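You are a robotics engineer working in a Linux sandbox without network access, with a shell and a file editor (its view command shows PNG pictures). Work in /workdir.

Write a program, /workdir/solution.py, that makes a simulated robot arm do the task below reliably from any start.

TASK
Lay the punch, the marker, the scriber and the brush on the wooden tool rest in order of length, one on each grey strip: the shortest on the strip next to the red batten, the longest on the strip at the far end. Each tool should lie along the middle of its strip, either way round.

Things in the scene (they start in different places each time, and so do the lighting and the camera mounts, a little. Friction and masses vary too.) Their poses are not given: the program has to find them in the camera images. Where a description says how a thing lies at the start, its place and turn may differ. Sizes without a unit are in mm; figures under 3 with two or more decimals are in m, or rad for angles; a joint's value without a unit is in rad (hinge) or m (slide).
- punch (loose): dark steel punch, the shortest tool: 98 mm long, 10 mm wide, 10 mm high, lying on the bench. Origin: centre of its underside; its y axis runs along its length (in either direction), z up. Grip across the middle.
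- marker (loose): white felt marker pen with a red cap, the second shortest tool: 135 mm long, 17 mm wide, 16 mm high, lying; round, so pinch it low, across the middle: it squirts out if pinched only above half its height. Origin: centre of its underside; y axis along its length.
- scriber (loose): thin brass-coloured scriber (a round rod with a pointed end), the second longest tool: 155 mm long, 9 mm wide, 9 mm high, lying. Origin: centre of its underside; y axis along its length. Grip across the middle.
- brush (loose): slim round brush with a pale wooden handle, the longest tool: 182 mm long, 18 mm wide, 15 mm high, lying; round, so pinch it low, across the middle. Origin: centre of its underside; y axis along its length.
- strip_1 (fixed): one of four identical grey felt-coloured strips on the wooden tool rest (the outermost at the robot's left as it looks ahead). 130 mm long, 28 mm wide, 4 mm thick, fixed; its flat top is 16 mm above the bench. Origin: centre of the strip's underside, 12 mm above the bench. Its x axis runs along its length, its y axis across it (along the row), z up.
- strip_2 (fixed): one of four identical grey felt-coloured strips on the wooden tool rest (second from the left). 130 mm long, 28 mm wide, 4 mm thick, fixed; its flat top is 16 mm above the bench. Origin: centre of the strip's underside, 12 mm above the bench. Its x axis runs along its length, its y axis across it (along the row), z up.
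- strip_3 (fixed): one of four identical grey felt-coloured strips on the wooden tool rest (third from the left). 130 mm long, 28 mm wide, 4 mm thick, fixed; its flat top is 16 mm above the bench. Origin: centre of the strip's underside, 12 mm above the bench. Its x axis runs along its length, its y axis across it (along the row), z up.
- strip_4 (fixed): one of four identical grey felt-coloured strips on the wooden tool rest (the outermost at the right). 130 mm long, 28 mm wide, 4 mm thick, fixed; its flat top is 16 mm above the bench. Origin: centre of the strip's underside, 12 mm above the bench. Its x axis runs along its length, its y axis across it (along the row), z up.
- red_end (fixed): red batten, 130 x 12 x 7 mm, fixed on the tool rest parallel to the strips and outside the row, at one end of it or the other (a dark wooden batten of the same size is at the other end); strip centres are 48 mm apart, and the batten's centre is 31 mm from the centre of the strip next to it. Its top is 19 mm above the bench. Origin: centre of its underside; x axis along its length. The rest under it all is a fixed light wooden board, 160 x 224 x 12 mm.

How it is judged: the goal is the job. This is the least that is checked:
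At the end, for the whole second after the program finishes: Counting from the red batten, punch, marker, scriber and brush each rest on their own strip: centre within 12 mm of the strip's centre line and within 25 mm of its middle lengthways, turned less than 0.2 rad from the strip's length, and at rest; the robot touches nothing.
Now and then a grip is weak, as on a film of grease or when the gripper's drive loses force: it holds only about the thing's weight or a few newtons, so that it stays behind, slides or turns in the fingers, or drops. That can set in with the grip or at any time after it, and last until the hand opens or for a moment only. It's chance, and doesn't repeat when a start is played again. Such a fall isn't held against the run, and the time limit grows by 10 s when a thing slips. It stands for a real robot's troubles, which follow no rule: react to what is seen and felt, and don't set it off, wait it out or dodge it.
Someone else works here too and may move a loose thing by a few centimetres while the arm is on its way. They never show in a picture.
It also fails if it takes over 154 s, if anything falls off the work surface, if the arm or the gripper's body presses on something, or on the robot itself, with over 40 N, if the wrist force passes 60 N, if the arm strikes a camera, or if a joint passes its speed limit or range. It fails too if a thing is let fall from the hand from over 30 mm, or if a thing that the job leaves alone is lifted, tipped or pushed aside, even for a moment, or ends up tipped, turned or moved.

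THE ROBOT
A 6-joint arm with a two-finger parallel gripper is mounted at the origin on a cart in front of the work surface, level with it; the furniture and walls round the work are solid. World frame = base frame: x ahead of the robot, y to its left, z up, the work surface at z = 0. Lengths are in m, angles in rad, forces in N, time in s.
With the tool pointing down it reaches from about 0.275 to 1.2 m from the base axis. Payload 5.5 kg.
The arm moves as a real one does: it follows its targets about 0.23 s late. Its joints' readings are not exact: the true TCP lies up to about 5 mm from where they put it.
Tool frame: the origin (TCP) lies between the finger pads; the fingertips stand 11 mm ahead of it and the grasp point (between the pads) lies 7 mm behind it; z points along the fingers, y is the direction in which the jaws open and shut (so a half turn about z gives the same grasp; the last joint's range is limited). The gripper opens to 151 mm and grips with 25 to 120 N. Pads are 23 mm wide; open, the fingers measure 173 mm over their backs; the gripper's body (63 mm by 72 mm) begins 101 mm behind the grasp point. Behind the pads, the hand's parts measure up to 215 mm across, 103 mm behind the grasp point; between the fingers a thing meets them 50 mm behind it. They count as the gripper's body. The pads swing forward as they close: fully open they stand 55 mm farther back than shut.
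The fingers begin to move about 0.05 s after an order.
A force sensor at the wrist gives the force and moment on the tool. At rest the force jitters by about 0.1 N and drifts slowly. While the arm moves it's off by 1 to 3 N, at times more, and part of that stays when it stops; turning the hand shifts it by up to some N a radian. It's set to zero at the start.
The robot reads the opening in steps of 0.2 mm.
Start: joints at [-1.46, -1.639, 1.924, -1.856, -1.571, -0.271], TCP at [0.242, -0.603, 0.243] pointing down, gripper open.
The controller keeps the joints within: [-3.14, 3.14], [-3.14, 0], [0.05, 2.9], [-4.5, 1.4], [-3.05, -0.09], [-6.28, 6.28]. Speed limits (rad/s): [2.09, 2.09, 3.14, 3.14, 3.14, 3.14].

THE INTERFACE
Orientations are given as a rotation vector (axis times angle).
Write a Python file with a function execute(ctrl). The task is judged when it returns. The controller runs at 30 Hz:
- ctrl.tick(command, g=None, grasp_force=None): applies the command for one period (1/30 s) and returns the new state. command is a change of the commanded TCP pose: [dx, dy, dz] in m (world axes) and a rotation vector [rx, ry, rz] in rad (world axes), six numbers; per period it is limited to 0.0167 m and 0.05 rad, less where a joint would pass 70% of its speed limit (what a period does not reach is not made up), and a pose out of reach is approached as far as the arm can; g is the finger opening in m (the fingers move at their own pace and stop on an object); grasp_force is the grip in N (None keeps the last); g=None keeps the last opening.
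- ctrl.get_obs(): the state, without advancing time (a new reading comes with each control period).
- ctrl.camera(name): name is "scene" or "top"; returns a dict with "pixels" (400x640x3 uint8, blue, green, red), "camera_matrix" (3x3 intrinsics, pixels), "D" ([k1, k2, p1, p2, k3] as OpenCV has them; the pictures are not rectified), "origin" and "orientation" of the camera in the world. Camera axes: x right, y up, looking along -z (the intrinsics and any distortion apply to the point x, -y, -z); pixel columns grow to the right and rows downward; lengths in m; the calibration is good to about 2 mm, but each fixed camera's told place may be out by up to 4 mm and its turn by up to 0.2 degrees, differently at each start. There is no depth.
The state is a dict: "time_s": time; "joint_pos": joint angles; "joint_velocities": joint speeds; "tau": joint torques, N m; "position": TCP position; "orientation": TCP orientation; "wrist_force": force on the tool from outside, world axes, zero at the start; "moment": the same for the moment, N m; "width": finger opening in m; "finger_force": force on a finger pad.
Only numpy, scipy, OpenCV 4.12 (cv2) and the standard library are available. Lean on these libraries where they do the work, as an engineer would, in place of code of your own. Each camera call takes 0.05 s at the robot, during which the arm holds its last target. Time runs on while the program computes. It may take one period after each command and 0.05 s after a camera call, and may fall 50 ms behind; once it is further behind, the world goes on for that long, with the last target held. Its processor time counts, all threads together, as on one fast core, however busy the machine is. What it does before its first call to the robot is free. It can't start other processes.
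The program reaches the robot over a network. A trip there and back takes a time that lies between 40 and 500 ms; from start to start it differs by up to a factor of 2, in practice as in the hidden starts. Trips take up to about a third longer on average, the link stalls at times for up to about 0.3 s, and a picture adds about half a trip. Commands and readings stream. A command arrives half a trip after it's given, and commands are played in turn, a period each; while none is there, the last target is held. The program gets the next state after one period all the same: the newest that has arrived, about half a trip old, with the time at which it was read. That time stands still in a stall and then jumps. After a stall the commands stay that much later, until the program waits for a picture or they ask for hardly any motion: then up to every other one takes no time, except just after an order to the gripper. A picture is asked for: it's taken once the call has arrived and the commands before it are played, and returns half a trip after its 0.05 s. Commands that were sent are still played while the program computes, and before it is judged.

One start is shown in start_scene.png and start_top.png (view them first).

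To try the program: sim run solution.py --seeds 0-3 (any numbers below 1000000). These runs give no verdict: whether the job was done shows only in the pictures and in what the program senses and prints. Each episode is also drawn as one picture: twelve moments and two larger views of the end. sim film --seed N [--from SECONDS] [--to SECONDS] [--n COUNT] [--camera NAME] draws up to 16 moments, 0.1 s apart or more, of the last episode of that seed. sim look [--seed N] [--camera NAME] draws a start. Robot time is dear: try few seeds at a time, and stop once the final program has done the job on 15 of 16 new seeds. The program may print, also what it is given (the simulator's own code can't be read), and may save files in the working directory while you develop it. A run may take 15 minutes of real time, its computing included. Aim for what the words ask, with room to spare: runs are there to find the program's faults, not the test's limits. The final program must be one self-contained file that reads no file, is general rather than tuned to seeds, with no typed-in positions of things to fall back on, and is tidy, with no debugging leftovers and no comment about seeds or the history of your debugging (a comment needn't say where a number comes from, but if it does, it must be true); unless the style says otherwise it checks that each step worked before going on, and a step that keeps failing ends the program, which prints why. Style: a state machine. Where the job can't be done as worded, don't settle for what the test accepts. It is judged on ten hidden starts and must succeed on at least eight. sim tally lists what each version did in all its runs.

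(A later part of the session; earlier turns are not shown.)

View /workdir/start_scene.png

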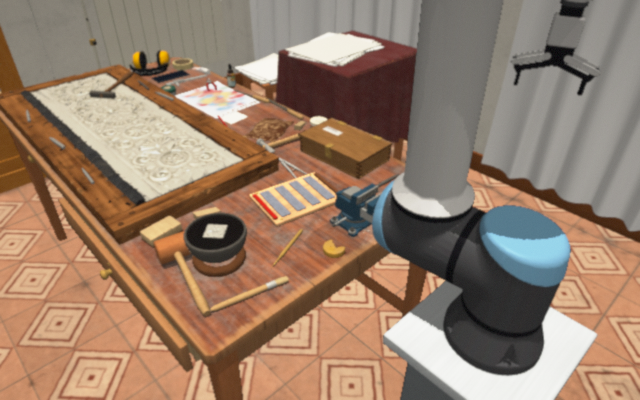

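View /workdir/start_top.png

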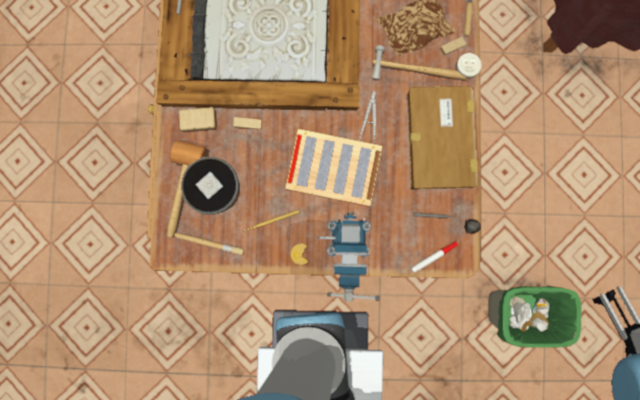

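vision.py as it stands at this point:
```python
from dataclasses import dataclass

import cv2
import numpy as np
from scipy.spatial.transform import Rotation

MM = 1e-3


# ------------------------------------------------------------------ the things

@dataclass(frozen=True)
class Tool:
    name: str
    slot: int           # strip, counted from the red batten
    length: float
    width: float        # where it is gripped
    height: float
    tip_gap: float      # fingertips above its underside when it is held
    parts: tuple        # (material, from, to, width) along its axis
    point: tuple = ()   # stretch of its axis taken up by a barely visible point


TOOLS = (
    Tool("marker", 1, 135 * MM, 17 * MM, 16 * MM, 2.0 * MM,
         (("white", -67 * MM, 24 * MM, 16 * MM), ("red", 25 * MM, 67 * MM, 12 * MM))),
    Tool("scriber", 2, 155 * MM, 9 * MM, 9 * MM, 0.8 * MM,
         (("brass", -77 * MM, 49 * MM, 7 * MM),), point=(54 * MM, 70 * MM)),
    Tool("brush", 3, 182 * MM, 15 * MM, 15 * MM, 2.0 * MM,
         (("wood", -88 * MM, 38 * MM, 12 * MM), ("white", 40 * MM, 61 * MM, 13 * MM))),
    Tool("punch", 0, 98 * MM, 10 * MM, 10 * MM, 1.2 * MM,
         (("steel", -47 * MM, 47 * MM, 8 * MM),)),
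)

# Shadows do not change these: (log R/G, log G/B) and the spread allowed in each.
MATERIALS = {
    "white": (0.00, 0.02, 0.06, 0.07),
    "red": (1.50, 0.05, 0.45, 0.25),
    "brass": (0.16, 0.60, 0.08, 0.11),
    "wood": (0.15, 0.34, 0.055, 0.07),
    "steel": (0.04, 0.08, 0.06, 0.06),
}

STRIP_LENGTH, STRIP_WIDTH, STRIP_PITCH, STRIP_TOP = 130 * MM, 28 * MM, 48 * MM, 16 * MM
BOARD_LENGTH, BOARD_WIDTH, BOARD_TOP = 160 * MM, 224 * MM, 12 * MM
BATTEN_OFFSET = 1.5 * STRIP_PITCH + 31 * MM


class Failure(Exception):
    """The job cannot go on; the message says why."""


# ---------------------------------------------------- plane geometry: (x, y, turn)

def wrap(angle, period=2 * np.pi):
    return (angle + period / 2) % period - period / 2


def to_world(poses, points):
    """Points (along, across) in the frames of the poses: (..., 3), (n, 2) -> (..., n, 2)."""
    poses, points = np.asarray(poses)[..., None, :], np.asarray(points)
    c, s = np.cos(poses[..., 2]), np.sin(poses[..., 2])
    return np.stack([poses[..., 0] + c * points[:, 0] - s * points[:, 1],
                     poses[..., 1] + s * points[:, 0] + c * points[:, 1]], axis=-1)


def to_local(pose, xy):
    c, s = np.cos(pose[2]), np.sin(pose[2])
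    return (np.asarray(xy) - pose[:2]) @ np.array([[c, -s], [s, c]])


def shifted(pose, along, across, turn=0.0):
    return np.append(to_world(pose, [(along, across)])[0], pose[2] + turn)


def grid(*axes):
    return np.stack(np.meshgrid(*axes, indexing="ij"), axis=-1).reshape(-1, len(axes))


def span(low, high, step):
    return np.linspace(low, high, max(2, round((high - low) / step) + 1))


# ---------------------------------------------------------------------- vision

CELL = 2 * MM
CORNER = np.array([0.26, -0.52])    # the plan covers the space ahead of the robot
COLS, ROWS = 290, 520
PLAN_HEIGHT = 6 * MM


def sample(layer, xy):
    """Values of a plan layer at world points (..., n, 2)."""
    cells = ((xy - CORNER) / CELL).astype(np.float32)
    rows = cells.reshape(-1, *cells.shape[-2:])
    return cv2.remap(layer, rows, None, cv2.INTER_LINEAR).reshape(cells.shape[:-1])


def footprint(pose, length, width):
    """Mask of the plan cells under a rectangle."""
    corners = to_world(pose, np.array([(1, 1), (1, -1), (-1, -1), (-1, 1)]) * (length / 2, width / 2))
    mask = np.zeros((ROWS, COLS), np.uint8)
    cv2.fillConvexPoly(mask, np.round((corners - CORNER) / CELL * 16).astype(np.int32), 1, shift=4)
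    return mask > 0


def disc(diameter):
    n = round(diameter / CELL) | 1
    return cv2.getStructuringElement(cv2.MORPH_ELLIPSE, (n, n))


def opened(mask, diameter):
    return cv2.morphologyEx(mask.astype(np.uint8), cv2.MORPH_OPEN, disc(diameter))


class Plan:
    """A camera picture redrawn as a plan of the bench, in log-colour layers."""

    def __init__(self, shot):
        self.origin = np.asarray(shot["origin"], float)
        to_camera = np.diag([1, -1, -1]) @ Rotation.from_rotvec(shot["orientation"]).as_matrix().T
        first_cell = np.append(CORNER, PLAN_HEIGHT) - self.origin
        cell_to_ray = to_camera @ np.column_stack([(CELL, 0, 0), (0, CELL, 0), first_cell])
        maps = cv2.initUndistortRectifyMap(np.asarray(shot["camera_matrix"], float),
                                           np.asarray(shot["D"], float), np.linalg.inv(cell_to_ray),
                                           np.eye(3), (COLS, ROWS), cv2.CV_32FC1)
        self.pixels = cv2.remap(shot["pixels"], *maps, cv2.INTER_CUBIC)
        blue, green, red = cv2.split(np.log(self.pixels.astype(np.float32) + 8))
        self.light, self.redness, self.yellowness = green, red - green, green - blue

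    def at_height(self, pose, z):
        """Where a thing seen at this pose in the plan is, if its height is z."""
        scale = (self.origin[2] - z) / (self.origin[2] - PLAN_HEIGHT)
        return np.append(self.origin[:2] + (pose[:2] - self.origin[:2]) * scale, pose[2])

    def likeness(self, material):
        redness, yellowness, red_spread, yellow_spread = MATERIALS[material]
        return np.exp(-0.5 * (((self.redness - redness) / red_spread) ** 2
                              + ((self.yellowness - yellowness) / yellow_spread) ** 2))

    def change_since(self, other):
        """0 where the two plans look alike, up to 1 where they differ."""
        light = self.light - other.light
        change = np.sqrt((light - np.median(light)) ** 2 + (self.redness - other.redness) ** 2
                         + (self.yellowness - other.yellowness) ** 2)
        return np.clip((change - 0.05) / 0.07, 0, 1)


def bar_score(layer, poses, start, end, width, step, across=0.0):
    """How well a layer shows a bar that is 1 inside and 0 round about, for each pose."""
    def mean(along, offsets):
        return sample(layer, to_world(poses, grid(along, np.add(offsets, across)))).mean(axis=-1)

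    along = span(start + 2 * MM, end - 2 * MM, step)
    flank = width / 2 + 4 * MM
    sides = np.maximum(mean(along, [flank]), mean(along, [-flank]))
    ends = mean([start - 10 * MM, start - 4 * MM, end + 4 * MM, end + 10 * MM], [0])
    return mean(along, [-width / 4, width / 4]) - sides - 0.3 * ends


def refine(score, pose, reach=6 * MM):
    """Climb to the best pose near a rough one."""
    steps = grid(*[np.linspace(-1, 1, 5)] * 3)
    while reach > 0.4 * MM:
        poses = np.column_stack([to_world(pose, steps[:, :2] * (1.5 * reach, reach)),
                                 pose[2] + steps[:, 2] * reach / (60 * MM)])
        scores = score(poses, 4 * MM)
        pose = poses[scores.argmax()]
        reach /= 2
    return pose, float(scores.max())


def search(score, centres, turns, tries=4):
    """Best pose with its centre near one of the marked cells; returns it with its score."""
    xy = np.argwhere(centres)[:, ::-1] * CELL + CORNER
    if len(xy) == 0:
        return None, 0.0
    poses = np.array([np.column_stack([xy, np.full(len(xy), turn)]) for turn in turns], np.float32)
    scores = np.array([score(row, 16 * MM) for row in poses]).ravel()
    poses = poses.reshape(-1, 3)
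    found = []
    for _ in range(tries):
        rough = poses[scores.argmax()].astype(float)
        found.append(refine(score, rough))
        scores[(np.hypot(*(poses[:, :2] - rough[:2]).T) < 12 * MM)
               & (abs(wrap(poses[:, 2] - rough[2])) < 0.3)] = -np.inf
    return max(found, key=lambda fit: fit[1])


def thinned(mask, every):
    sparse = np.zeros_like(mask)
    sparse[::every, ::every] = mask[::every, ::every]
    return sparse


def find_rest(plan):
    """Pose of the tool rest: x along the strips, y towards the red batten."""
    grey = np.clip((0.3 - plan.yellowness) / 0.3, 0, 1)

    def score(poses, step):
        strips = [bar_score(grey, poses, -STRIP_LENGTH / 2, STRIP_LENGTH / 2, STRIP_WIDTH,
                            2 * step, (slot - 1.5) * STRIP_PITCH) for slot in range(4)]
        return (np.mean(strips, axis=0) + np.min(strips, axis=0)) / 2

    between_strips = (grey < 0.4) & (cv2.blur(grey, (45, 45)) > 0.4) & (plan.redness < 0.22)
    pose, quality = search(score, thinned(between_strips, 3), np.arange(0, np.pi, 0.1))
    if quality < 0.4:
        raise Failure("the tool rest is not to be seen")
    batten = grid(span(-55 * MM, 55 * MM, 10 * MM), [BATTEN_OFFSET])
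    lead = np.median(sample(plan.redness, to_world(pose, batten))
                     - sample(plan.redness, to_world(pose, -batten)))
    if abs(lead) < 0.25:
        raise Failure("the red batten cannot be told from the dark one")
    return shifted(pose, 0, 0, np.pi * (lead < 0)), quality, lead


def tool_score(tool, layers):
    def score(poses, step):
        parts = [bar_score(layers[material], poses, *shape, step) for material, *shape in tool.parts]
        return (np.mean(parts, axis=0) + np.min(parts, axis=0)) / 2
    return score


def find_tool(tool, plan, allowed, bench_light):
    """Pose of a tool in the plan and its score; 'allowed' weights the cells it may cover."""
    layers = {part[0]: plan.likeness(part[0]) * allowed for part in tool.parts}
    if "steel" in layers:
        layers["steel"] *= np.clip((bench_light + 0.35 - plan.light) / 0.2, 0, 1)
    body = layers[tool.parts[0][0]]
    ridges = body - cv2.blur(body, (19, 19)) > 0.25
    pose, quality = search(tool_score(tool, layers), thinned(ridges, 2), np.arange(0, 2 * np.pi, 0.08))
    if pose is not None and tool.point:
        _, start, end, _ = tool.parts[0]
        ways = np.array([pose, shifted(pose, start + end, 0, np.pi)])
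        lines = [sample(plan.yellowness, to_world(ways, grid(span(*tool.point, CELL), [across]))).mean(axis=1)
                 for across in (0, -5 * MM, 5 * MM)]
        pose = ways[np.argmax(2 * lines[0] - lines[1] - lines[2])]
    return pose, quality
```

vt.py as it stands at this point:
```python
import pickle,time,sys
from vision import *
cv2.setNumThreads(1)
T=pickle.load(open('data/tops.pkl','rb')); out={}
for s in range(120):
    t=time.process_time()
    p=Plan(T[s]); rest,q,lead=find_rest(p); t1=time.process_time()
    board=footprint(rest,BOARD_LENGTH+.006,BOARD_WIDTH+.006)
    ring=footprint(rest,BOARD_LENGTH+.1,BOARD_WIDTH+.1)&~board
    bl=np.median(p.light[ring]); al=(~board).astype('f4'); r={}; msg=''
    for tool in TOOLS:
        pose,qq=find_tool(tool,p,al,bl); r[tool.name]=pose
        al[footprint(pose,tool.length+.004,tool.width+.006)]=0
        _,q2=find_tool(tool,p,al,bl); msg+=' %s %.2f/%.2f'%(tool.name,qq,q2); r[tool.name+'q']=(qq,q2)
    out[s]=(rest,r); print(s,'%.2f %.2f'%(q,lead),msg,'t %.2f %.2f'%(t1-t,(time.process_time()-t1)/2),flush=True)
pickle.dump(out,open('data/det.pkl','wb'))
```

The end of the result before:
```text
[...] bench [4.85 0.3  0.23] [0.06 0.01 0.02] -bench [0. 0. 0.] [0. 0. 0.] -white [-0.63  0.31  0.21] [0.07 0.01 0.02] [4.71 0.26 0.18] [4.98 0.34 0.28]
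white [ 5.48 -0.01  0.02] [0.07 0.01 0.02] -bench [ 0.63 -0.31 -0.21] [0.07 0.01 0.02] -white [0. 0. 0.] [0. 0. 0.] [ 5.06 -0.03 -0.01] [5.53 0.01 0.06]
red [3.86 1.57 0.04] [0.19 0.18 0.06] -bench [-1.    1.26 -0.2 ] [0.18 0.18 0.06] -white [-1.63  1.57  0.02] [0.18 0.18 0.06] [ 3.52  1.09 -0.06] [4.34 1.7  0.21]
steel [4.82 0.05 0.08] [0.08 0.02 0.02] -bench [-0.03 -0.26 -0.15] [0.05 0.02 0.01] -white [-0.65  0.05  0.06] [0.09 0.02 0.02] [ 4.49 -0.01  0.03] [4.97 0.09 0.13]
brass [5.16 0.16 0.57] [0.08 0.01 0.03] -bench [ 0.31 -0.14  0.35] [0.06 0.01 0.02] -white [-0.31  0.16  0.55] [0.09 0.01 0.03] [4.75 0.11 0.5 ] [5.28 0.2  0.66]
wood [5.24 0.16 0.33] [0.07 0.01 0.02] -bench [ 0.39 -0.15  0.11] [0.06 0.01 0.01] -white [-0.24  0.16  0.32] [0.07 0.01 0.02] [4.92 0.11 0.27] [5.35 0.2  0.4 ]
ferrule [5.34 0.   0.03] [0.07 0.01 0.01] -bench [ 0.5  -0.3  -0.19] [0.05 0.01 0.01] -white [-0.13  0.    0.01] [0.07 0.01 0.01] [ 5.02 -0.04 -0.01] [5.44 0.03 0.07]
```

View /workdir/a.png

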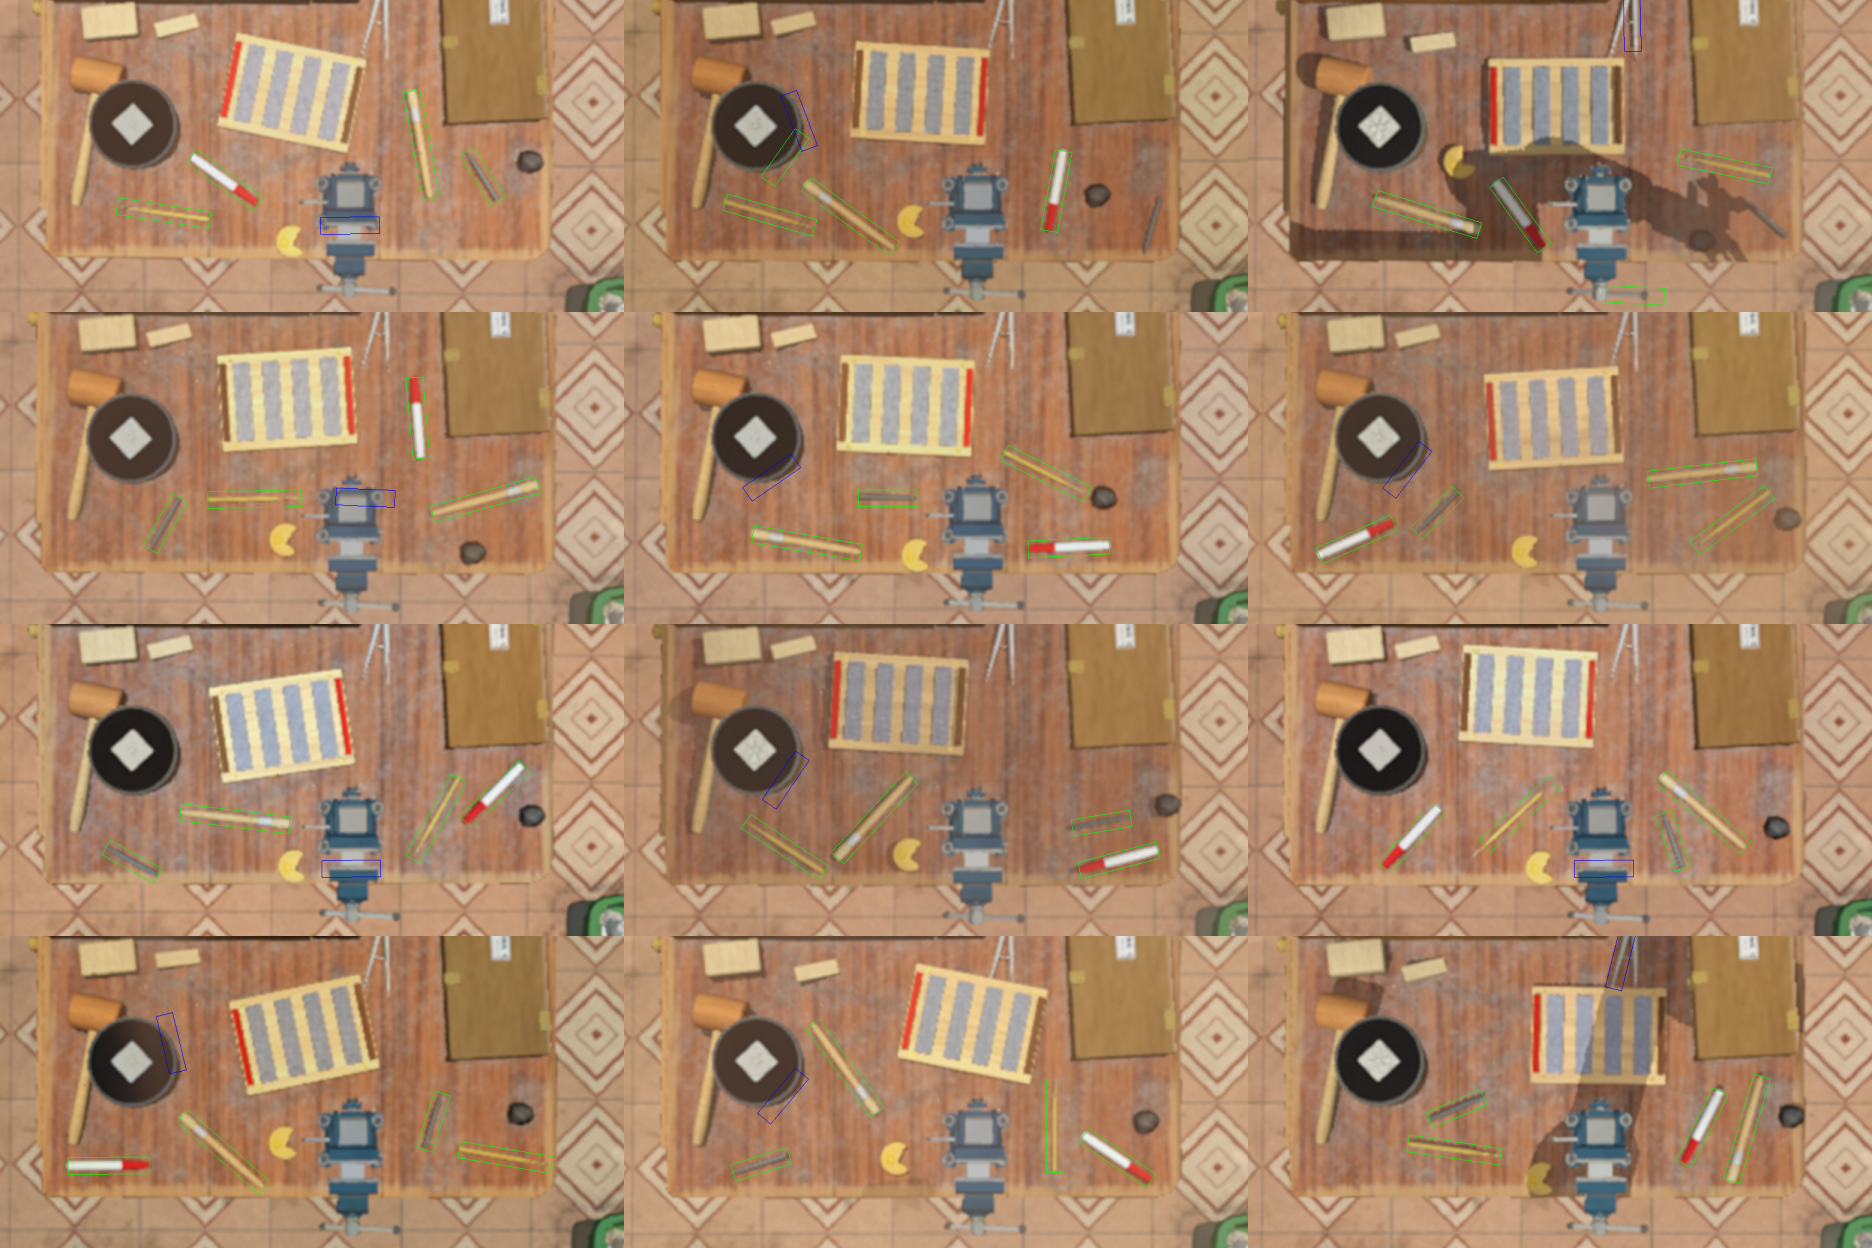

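```bash
cd /workdir; python3 - <<'E'
s=open('vision.py').read()
a=s.index("# Shadows do not change"); b=s.index("STRIP_LENGTH, STRIP_WIDTH, STRIP_PITCH")
s=s[:a]+'''# Log R/G and log G/B less the bench's (shadows change neither), and the spread allowed in each.
MATERIALS = {
    "white": (-0.30, -0.20, 0.06, 0.07),
    "red": (1.20, -0.18, 0.50, 0.25),
    "brass": (-0.14, 0.37, 0.08, 0.12),
    "wood": (-0.15, 0.11, 0.055, 0.07),
    "steel": (-0.26, -0.15, 0.065, 0.07),
}

'''+s[b:]
s=s.replace('''    def at_height(self''','''    def balance(self, rest):
        """Make the layers relative to the bare bench round the tool rest."""
        ring = (footprint(rest, BOARD_LENGTH + 0.1, BOARD_WIDTH + 0.1)
                & ~footprint(rest, BOARD_LENGTH + 0.01, BOARD_WIDTH + 0.01))
        for layer in (self.light, self.redness, self.yellowness):
            layer -= np.median(layer[ring])

    def at_height(self''')
s=s.replace('''        return np.exp(-0.5 * (((self.redness - redness) / red_spread) ** 2
                              + ((self.yellowness - yellowness) / yellow_spread) ** 2))
''','''        like = np.exp(-0.5 * (((self.redness - redness) / red_spread) ** 2
                              + ((self.yellowness - yellowness) / yellow_spread) ** 2))
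        if material == "steel":     # dark steel is no brighter than its surroundings
            around = cv2.medianBlur(np.ascontiguousarray(self.pixels[..., 1]), 21)
            like *= np.clip((1.35 - (self.pixels[..., 1] + 8.0) / (around + 8.0)) / 0.2, 0, 1)
        return like

    def bench(self):
        """Mask of the bench top: the hull of the large reddish patches."""
        reddish = opened(cv2.blur(self.redness, (3, 3)) > -0.025, 24 * MM)
        _, labels, stats, _ = cv2.connectedComponentsWithStats(reddish)
        large = np.flatnonzero(stats[1:, cv2.CC_STAT_AREA] * CELL ** 2 > 0.004) + 1
        hull = cv2.convexHull(cv2.findNonZero(np.isin(labels, large).astype(np.uint8)))
        return cv2.fillConvexPoly(np.zeros_like(reddish), hull, 1) > 0

    def things(self, bench):
        """Mask of whatever is not bare bench, dust or shadow."""
        yellow = self.yellowness - 0.8 * self.redness
        plain = ((self.redness < -0.28) | (yellow > 0.3) | (self.light < -0.9)
                 | ((self.light < -0.3) & (self.redness < -0.12)))
        faint = (self.redness < -0.2) | (yellow > 0.17) | (self.redness > 0.35)
        return opened(plain | (faint & bench), 5 * MM) > 0
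''')
s=s.replace('''def find_tool(tool, plan, allowed, bench_light):''','''def bulky(things):
    """The part of a mask that is too large to be a tool or a scrap."""
    solid = cv2.morphologyEx(things.astype(np.uint8), cv2.MORPH_CLOSE, disc(10 * MM))
    return opened(solid, 50 * MM) > 0


def find_tool(tool, plan, allowed):''')
s=s.replace('''    if "steel" in layers:
        layers["steel"] *= np.clip((bench_light + 0.35 - plan.light) / 0.2, 0, 1)
''','')
open('vision.py','w').write(s)
E
cat > v3.py <<'E'
import pickle
from vision import *
T=pickle.load(open('data/tops.pkl','rb')); D=pickle.load(open('data/det.pkl','rb'))
ims=[]
for s in (17,20,34,78,106,15,86,100,99,71,95,23,14,6,10):
    p=Plan(T[s]); rest,r=D[s]; p.balance(rest)
    be=p.bench(); th=p.things(be); bu=bulky(th)
    im=cv2.resize(p.pixels,None,fx=2,fy=2,interpolation=cv2.INTER_CUBIC)
    for m,c in ((be,(255,255,255)),(th,(0,255,0)),(bu,(255,0,0))):
        cv2.drawContours(im,cv2.findContours(cv2.resize(m.astype('u1'),None,fx=2,fy=2),cv2.RETR_LIST,cv2.CHAIN_APPROX_NONE)[0],-1,c,2)
    ims.append(cv2.resize(im.transpose(1,0,2)[::-1,::-1][60:].copy(),None,fx=.6,fy=.6,interpolation=cv2.INTER_AREA))
cv2.imwrite('a.png',np.vstack([np.hstack(ims[i*3:i*3+3]) for i in range(5)]))
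E
python3 v3.py
```

View /workdir/a.png

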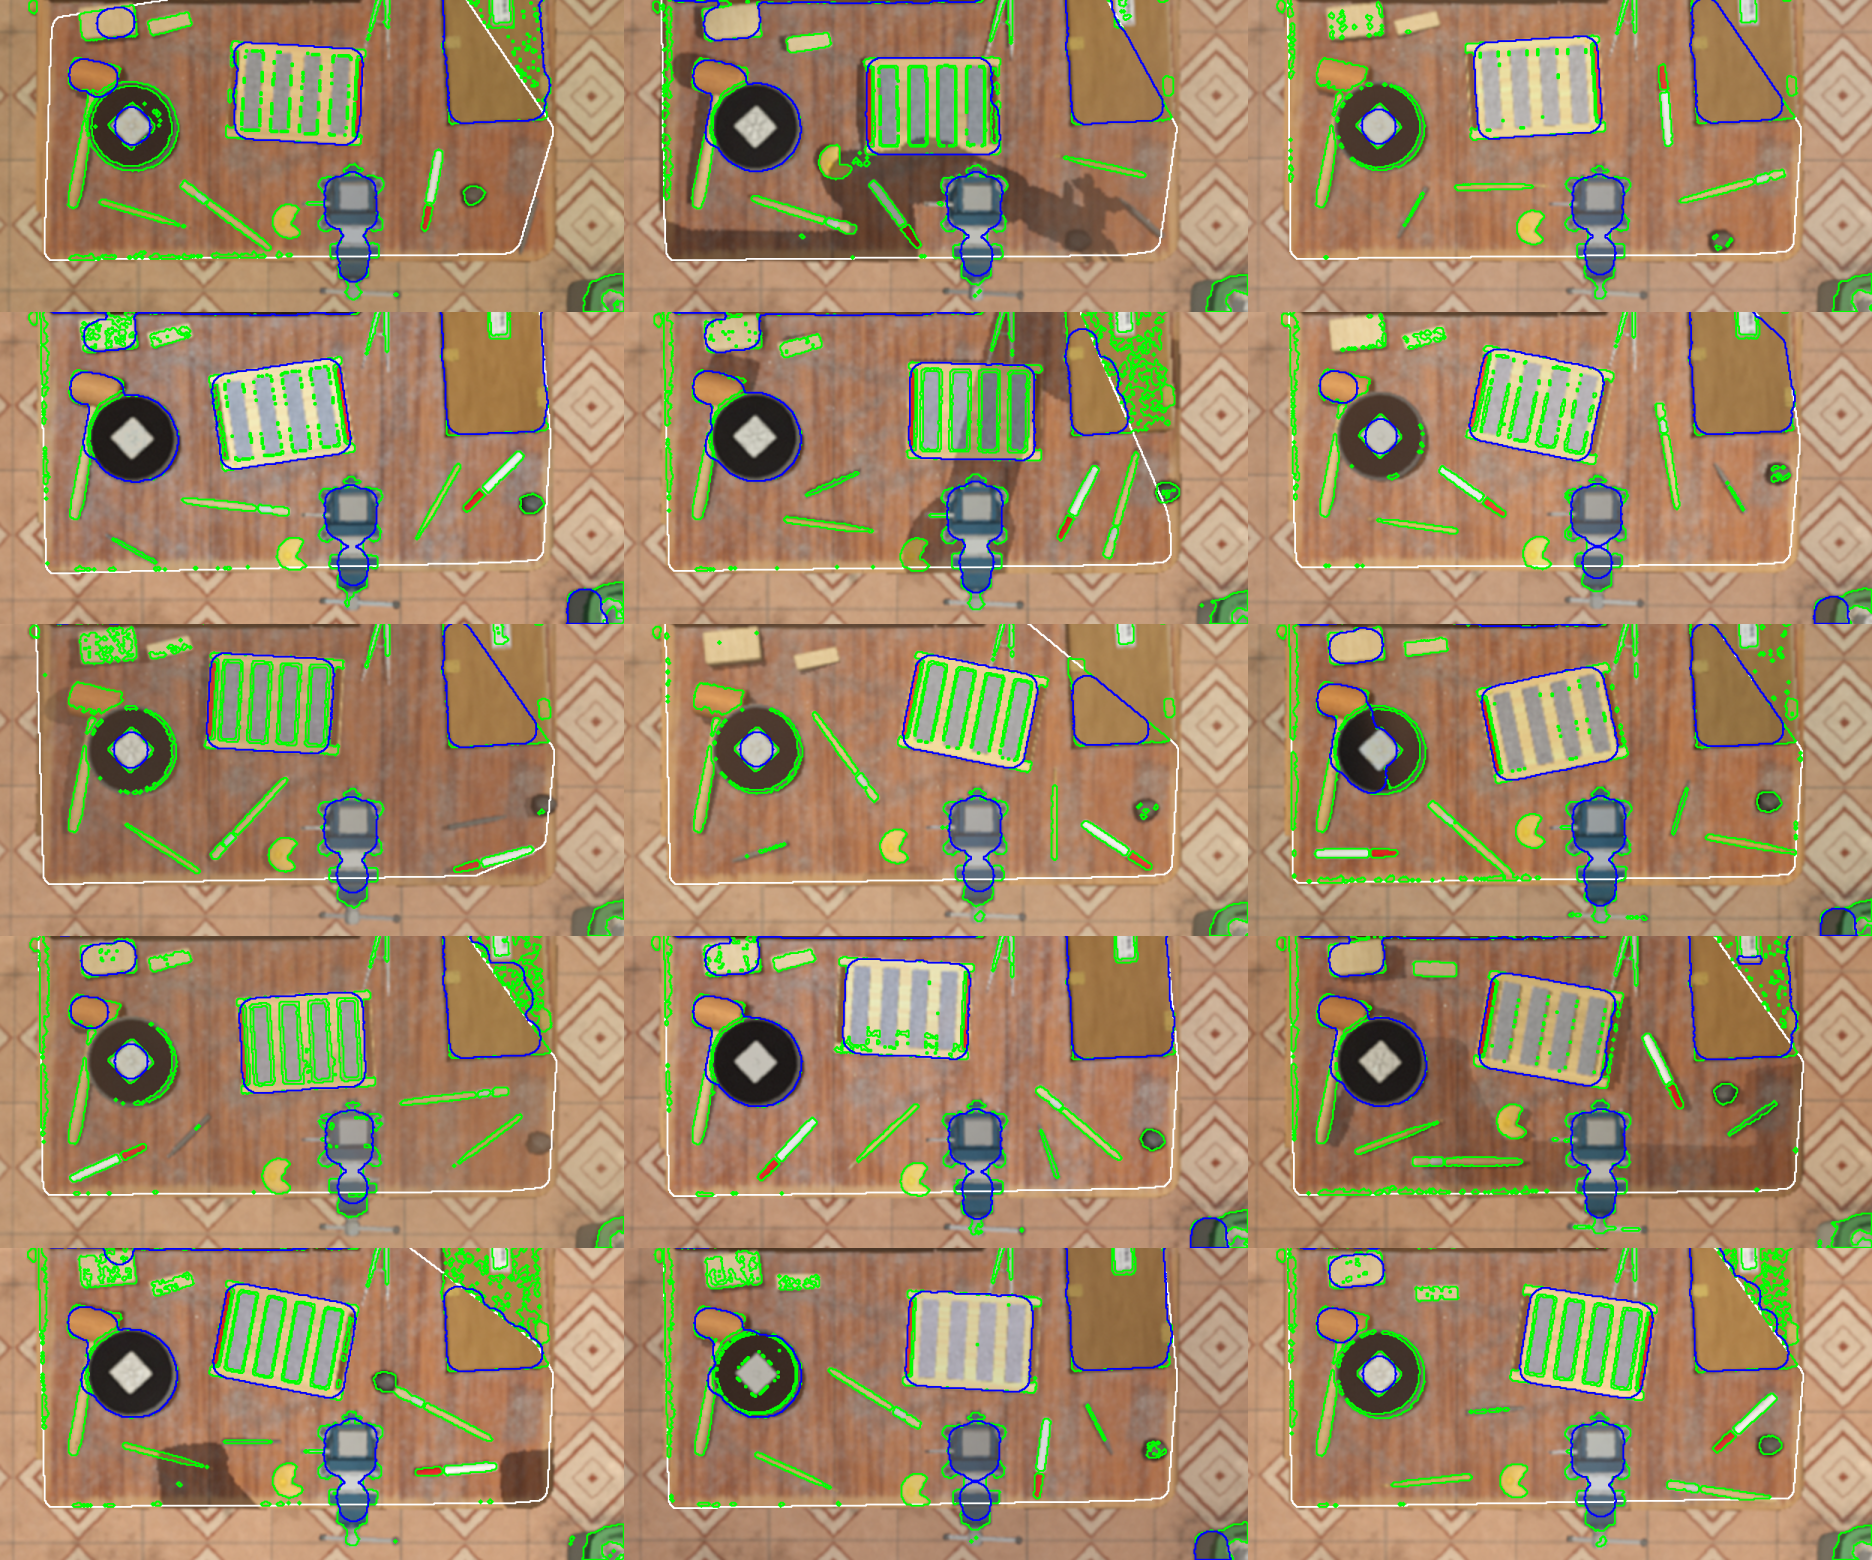

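```bash
cd /workdir; python3 - <<'E'
s=open('vision.py').read()
a=s.index("    def bench(self)"); b=s.index("    def change_since")
s=s[:a]+'''    def contrast(self, channel, size):
        """Log brightness of a colour channel against its median round about."""
        plane = np.ascontiguousarray(self.pixels[..., channel])
        return np.log((plane + np.float32(8)) / (cv2.medianBlur(plane, round(size / CELL) | 1) + np.float32(8)))

    def bench(self):
        """Mask of the bench top inside its pale border: the rectangle round the large reddish patches."""
        reddish = opened(cv2.blur(self.redness, (3, 3)) > -0.025, 24 * MM)
        _, labels, stats, _ = cv2.connectedComponentsWithStats(reddish)
        large = np.flatnonzero(stats[1:, cv2.CC_STAT_AREA] * CELL ** 2 > 0.004) + 1
        centre, size, turn = cv2.minAreaRect(cv2.findNonZero(np.isin(labels, large).astype(np.uint8)))
        pose = np.append(CORNER + np.multiply(centre, CELL), np.radians(turn))
        return footprint(pose, *(np.multiply(size, CELL) - 24 * MM))

    def things(self, bench):
        """Mask of whatever is not bare bench, dust or shadow."""
        yellow = self.yellowness - 0.8 * self.redness
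        plain = ((self.redness < -0.28) | (yellow > 0.28) | (self.light < -1.0)
                 | ((self.contrast(2, 0.1) < -0.17) & (self.redness < -0.08)))
        faint = (self.redness < -0.2) | (yellow > 0.15) | (self.redness > 0.35)
        # The arm's shadow reaches in from outside the bench; a dark patch on its own is a thing.
        _, dark = cv2.connectedComponents(opened(self.light < -0.4, 14 * MM))
        lone_dark = (dark > 0) & ~np.isin(dark, dark[~bench])
        return opened(plain | lone_dark | (faint & bench), 5 * MM) > 0

'''+s[b:]
s=s.replace('''            around = cv2.medianBlur(np.ascontiguousarray(self.pixels[..., 1]), 21)
            like *= np.clip((1.35 - (self.pixels[..., 1] + 8.0) / (around + 8.0)) / 0.2, 0, 1)
''','''            like *= np.clip((0.3 - self.contrast(1, 40 * MM)) / 0.15, 0, 1)
''')
s=s.replace('''def opened(mask''','''def grown(mask, margin):
    return cv2.dilate(mask.astype(np.uint8), disc(2 * margin)) > 0


def opened(mask''')
open('vision.py','w').write(s)
E
cat > vt.py <<'E'
import pickle,time,sys
from vision import *
from multiprocessing import Pool
cv2.setNumThreads(1)
T=pickle.load(open('data/tops.pkl','rb'))
def one(s):
    p=Plan(T[s]); rest,q,lead=find_rest(p); p.balance(rest)
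    be=p.bench(); th=p.things(be); bu=bulky(th)
    board=footprint(rest,BOARD_LENGTH+.006,BOARD_WIDTH+.006)
    al=(grown(be,.03)&~board&~grown(bu,.004)).astype('f4'); r={}
    for tool in TOOLS:
        pose,qq=find_tool(tool,p,al); r[tool.name]=pose
        al[footprint(pose,tool.length+.004,tool.width+.006)]=0
        _,q2=find_tool(tool,p,al); r[tool.name+'q']=(qq,q2)
    for tool in TOOLS:
        pose=r[tool.name]; cl=[]
        oth=th|board
        for o in TOOLS: oth|=footprint(r[o.name],o.length,o.width)
        oth&=~footprint(pose,tool.length+.02,tool.width+.012)
        for m,h in ((oth,.016),(bu&~grown(board,.01),.022)):
            l=to_local(pose,np.argwhere(m)[:,::-1]*CELL+CORNER); k=abs(l[:,0])<h
            cl.append(abs(l[k,1]).min() if k.any() else 1)
        r[tool.name+'c']=cl
    return rest,r
out=dict(enumerate(Pool(4).map(one,range(120))))
pickle.dump(out,open('data/det.pkl','wb'))
for t in TOOLS:
    Q=np.array([out[s][1][t.name+'q'] for s in range(120)]); i=np.argsort(Q[:,0]-Q[:,1])[:8]
    print(t.name,'min',Q[:,0].min().round(2),'max false',Q[:,1].max().round(2),[(int(s),*Q[s].round(2).tolist()) for s in i])
    C=np.array([out[s][1][t.name+'c'] for s in range(120)])*1e3
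    for k in (0,1): print('   clear',[(int(s),int(C[s,k])) for s in np.argsort(C[:,k])[:14]])
rows=[]
for t in TOOLS:
    A=[np.dstack([sample(Plan(T[s]).pixels[...,c].copy(),to_world(out[s][1][t.name],grid(span(-.02,.02,.001),span(-.11,.11,.001))[:,::-1]).reshape(41,221,2)) for c in range(3)]) for s in range(120)]
    rows.append(np.median(A,0).astype('u1'))
    if t.name=='scriber': cv2.imwrite('c.png',np.vstack([np.hstack(A[i*8:i*8+8]) for i in range(15)]))
cv2.imwrite('b.png',cv2.resize(np.vstack(rows),None,fx=5,fy=5,interpolation=cv2.INTER_CUBIC))
E
python3 vt.py; python3 v3.py
```

View /workdir/a.png

View /workdir/c.png

View /workdir/b.png

```text
marker min 0.14 max false 0.13 [(74, 0.15, 0.12), (49, 0.14, 0.1), (20, 0.48, 0.1), (89, 0.55, 0.12), (86, 0.63, 0.1), (100, 0.63, 0.1), (35, 0.63, 0.08), (41, 0.63, 0.08)]
   clear [(20, 15), (74, 15), (117, 15), (45, 15), (89, 16), (76, 16), (49, 16), (10, 33), (103, 35), (19, 35), (84, 37), (39, 38), (112, 38), (30, 42)]
   clear [(49, 0), (89, 0), (20, 0), (84, 37), (66, 43), (34, 50), (107, 54), (37, 56), (105, 57), (67, 58), (119, 62), (23, 63), (45, 65), (22, 65)]
scriber min 0.49 max false 0.27 [(14, 0.49, 0.13), (71, 0.58, 0.14), (26, 0.8, 0.27), (115, 0.68, 0.14), (20, 0.66, 0.11), (42, 0.76, 0.21), (100, 0.68, 0.13), (116, 0.72, 0.13)]
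   clear [(76, 11), (14, 11), (56, 21), (117, 24), (7, 26), (47, 35), (58, 36), (94, 36), (42, 37), (39, 37), (19, 40), (23, 41), (29, 42), (9, 42)]
   clear [(14, 0), (47, 40), (48, 43), (46, 43), (9, 44), (111, 47), (79, 48), (23, 49), (56, 49), (41, 49), (90, 51), (64, 52), (118, 53), (27, 53)]
brush min 0.51 max false 0.19 [(71, 0.51, 0.11), (20, 0.59, 0.14), (117, 0.73, 0.16), (10, 0.76, 0.16), (23, 0.77, 0.17), (56, 0.79, 0.18), (46, 0.78, 0.17), (54, 0.72, 0.1)]
   clear [(117, 16), (20, 30), (94, 32), (70, 33), (83, 35), (111, 37), (3, 40), (42, 40), (109, 41), (115, 42), (76, 42), (5, 43), (110, 43), (107, 43)]
   clear [(110, 43), (50, 48), (109, 49), (43, 50), (3, 51), (52, 58), (39, 59), (94, 60), (113, 61), (82, 62), (71, 63), (103, 65), (55, 66), (25, 70)]
punch min 0.37 max false 0.44 [(20, 0.4, 0.37), (24, 0.48, 0.32), (54, 0.37, 0.21), (116, 0.39, 0.2), (70, 0.49, 0.31), (93, 0.42, 0.22), (86, 0.44, 0.24), (71, 0.43, 0.21)]
   clear [(117, 12), (20, 12), (7, 32), (5, 32), (72, 32), (102, 33), (39, 34), (46, 38), (45, 38), (105, 38), (96, 39), (31, 40), (65, 40), (58, 40)]
   clear [(72, 38), (46, 40), (42, 52), (35, 54), (73, 54), (11, 55), (93, 57), (31, 57), (37, 59), (19, 60), (74, 60), (110, 61), (84, 62), (91, 63)]
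```

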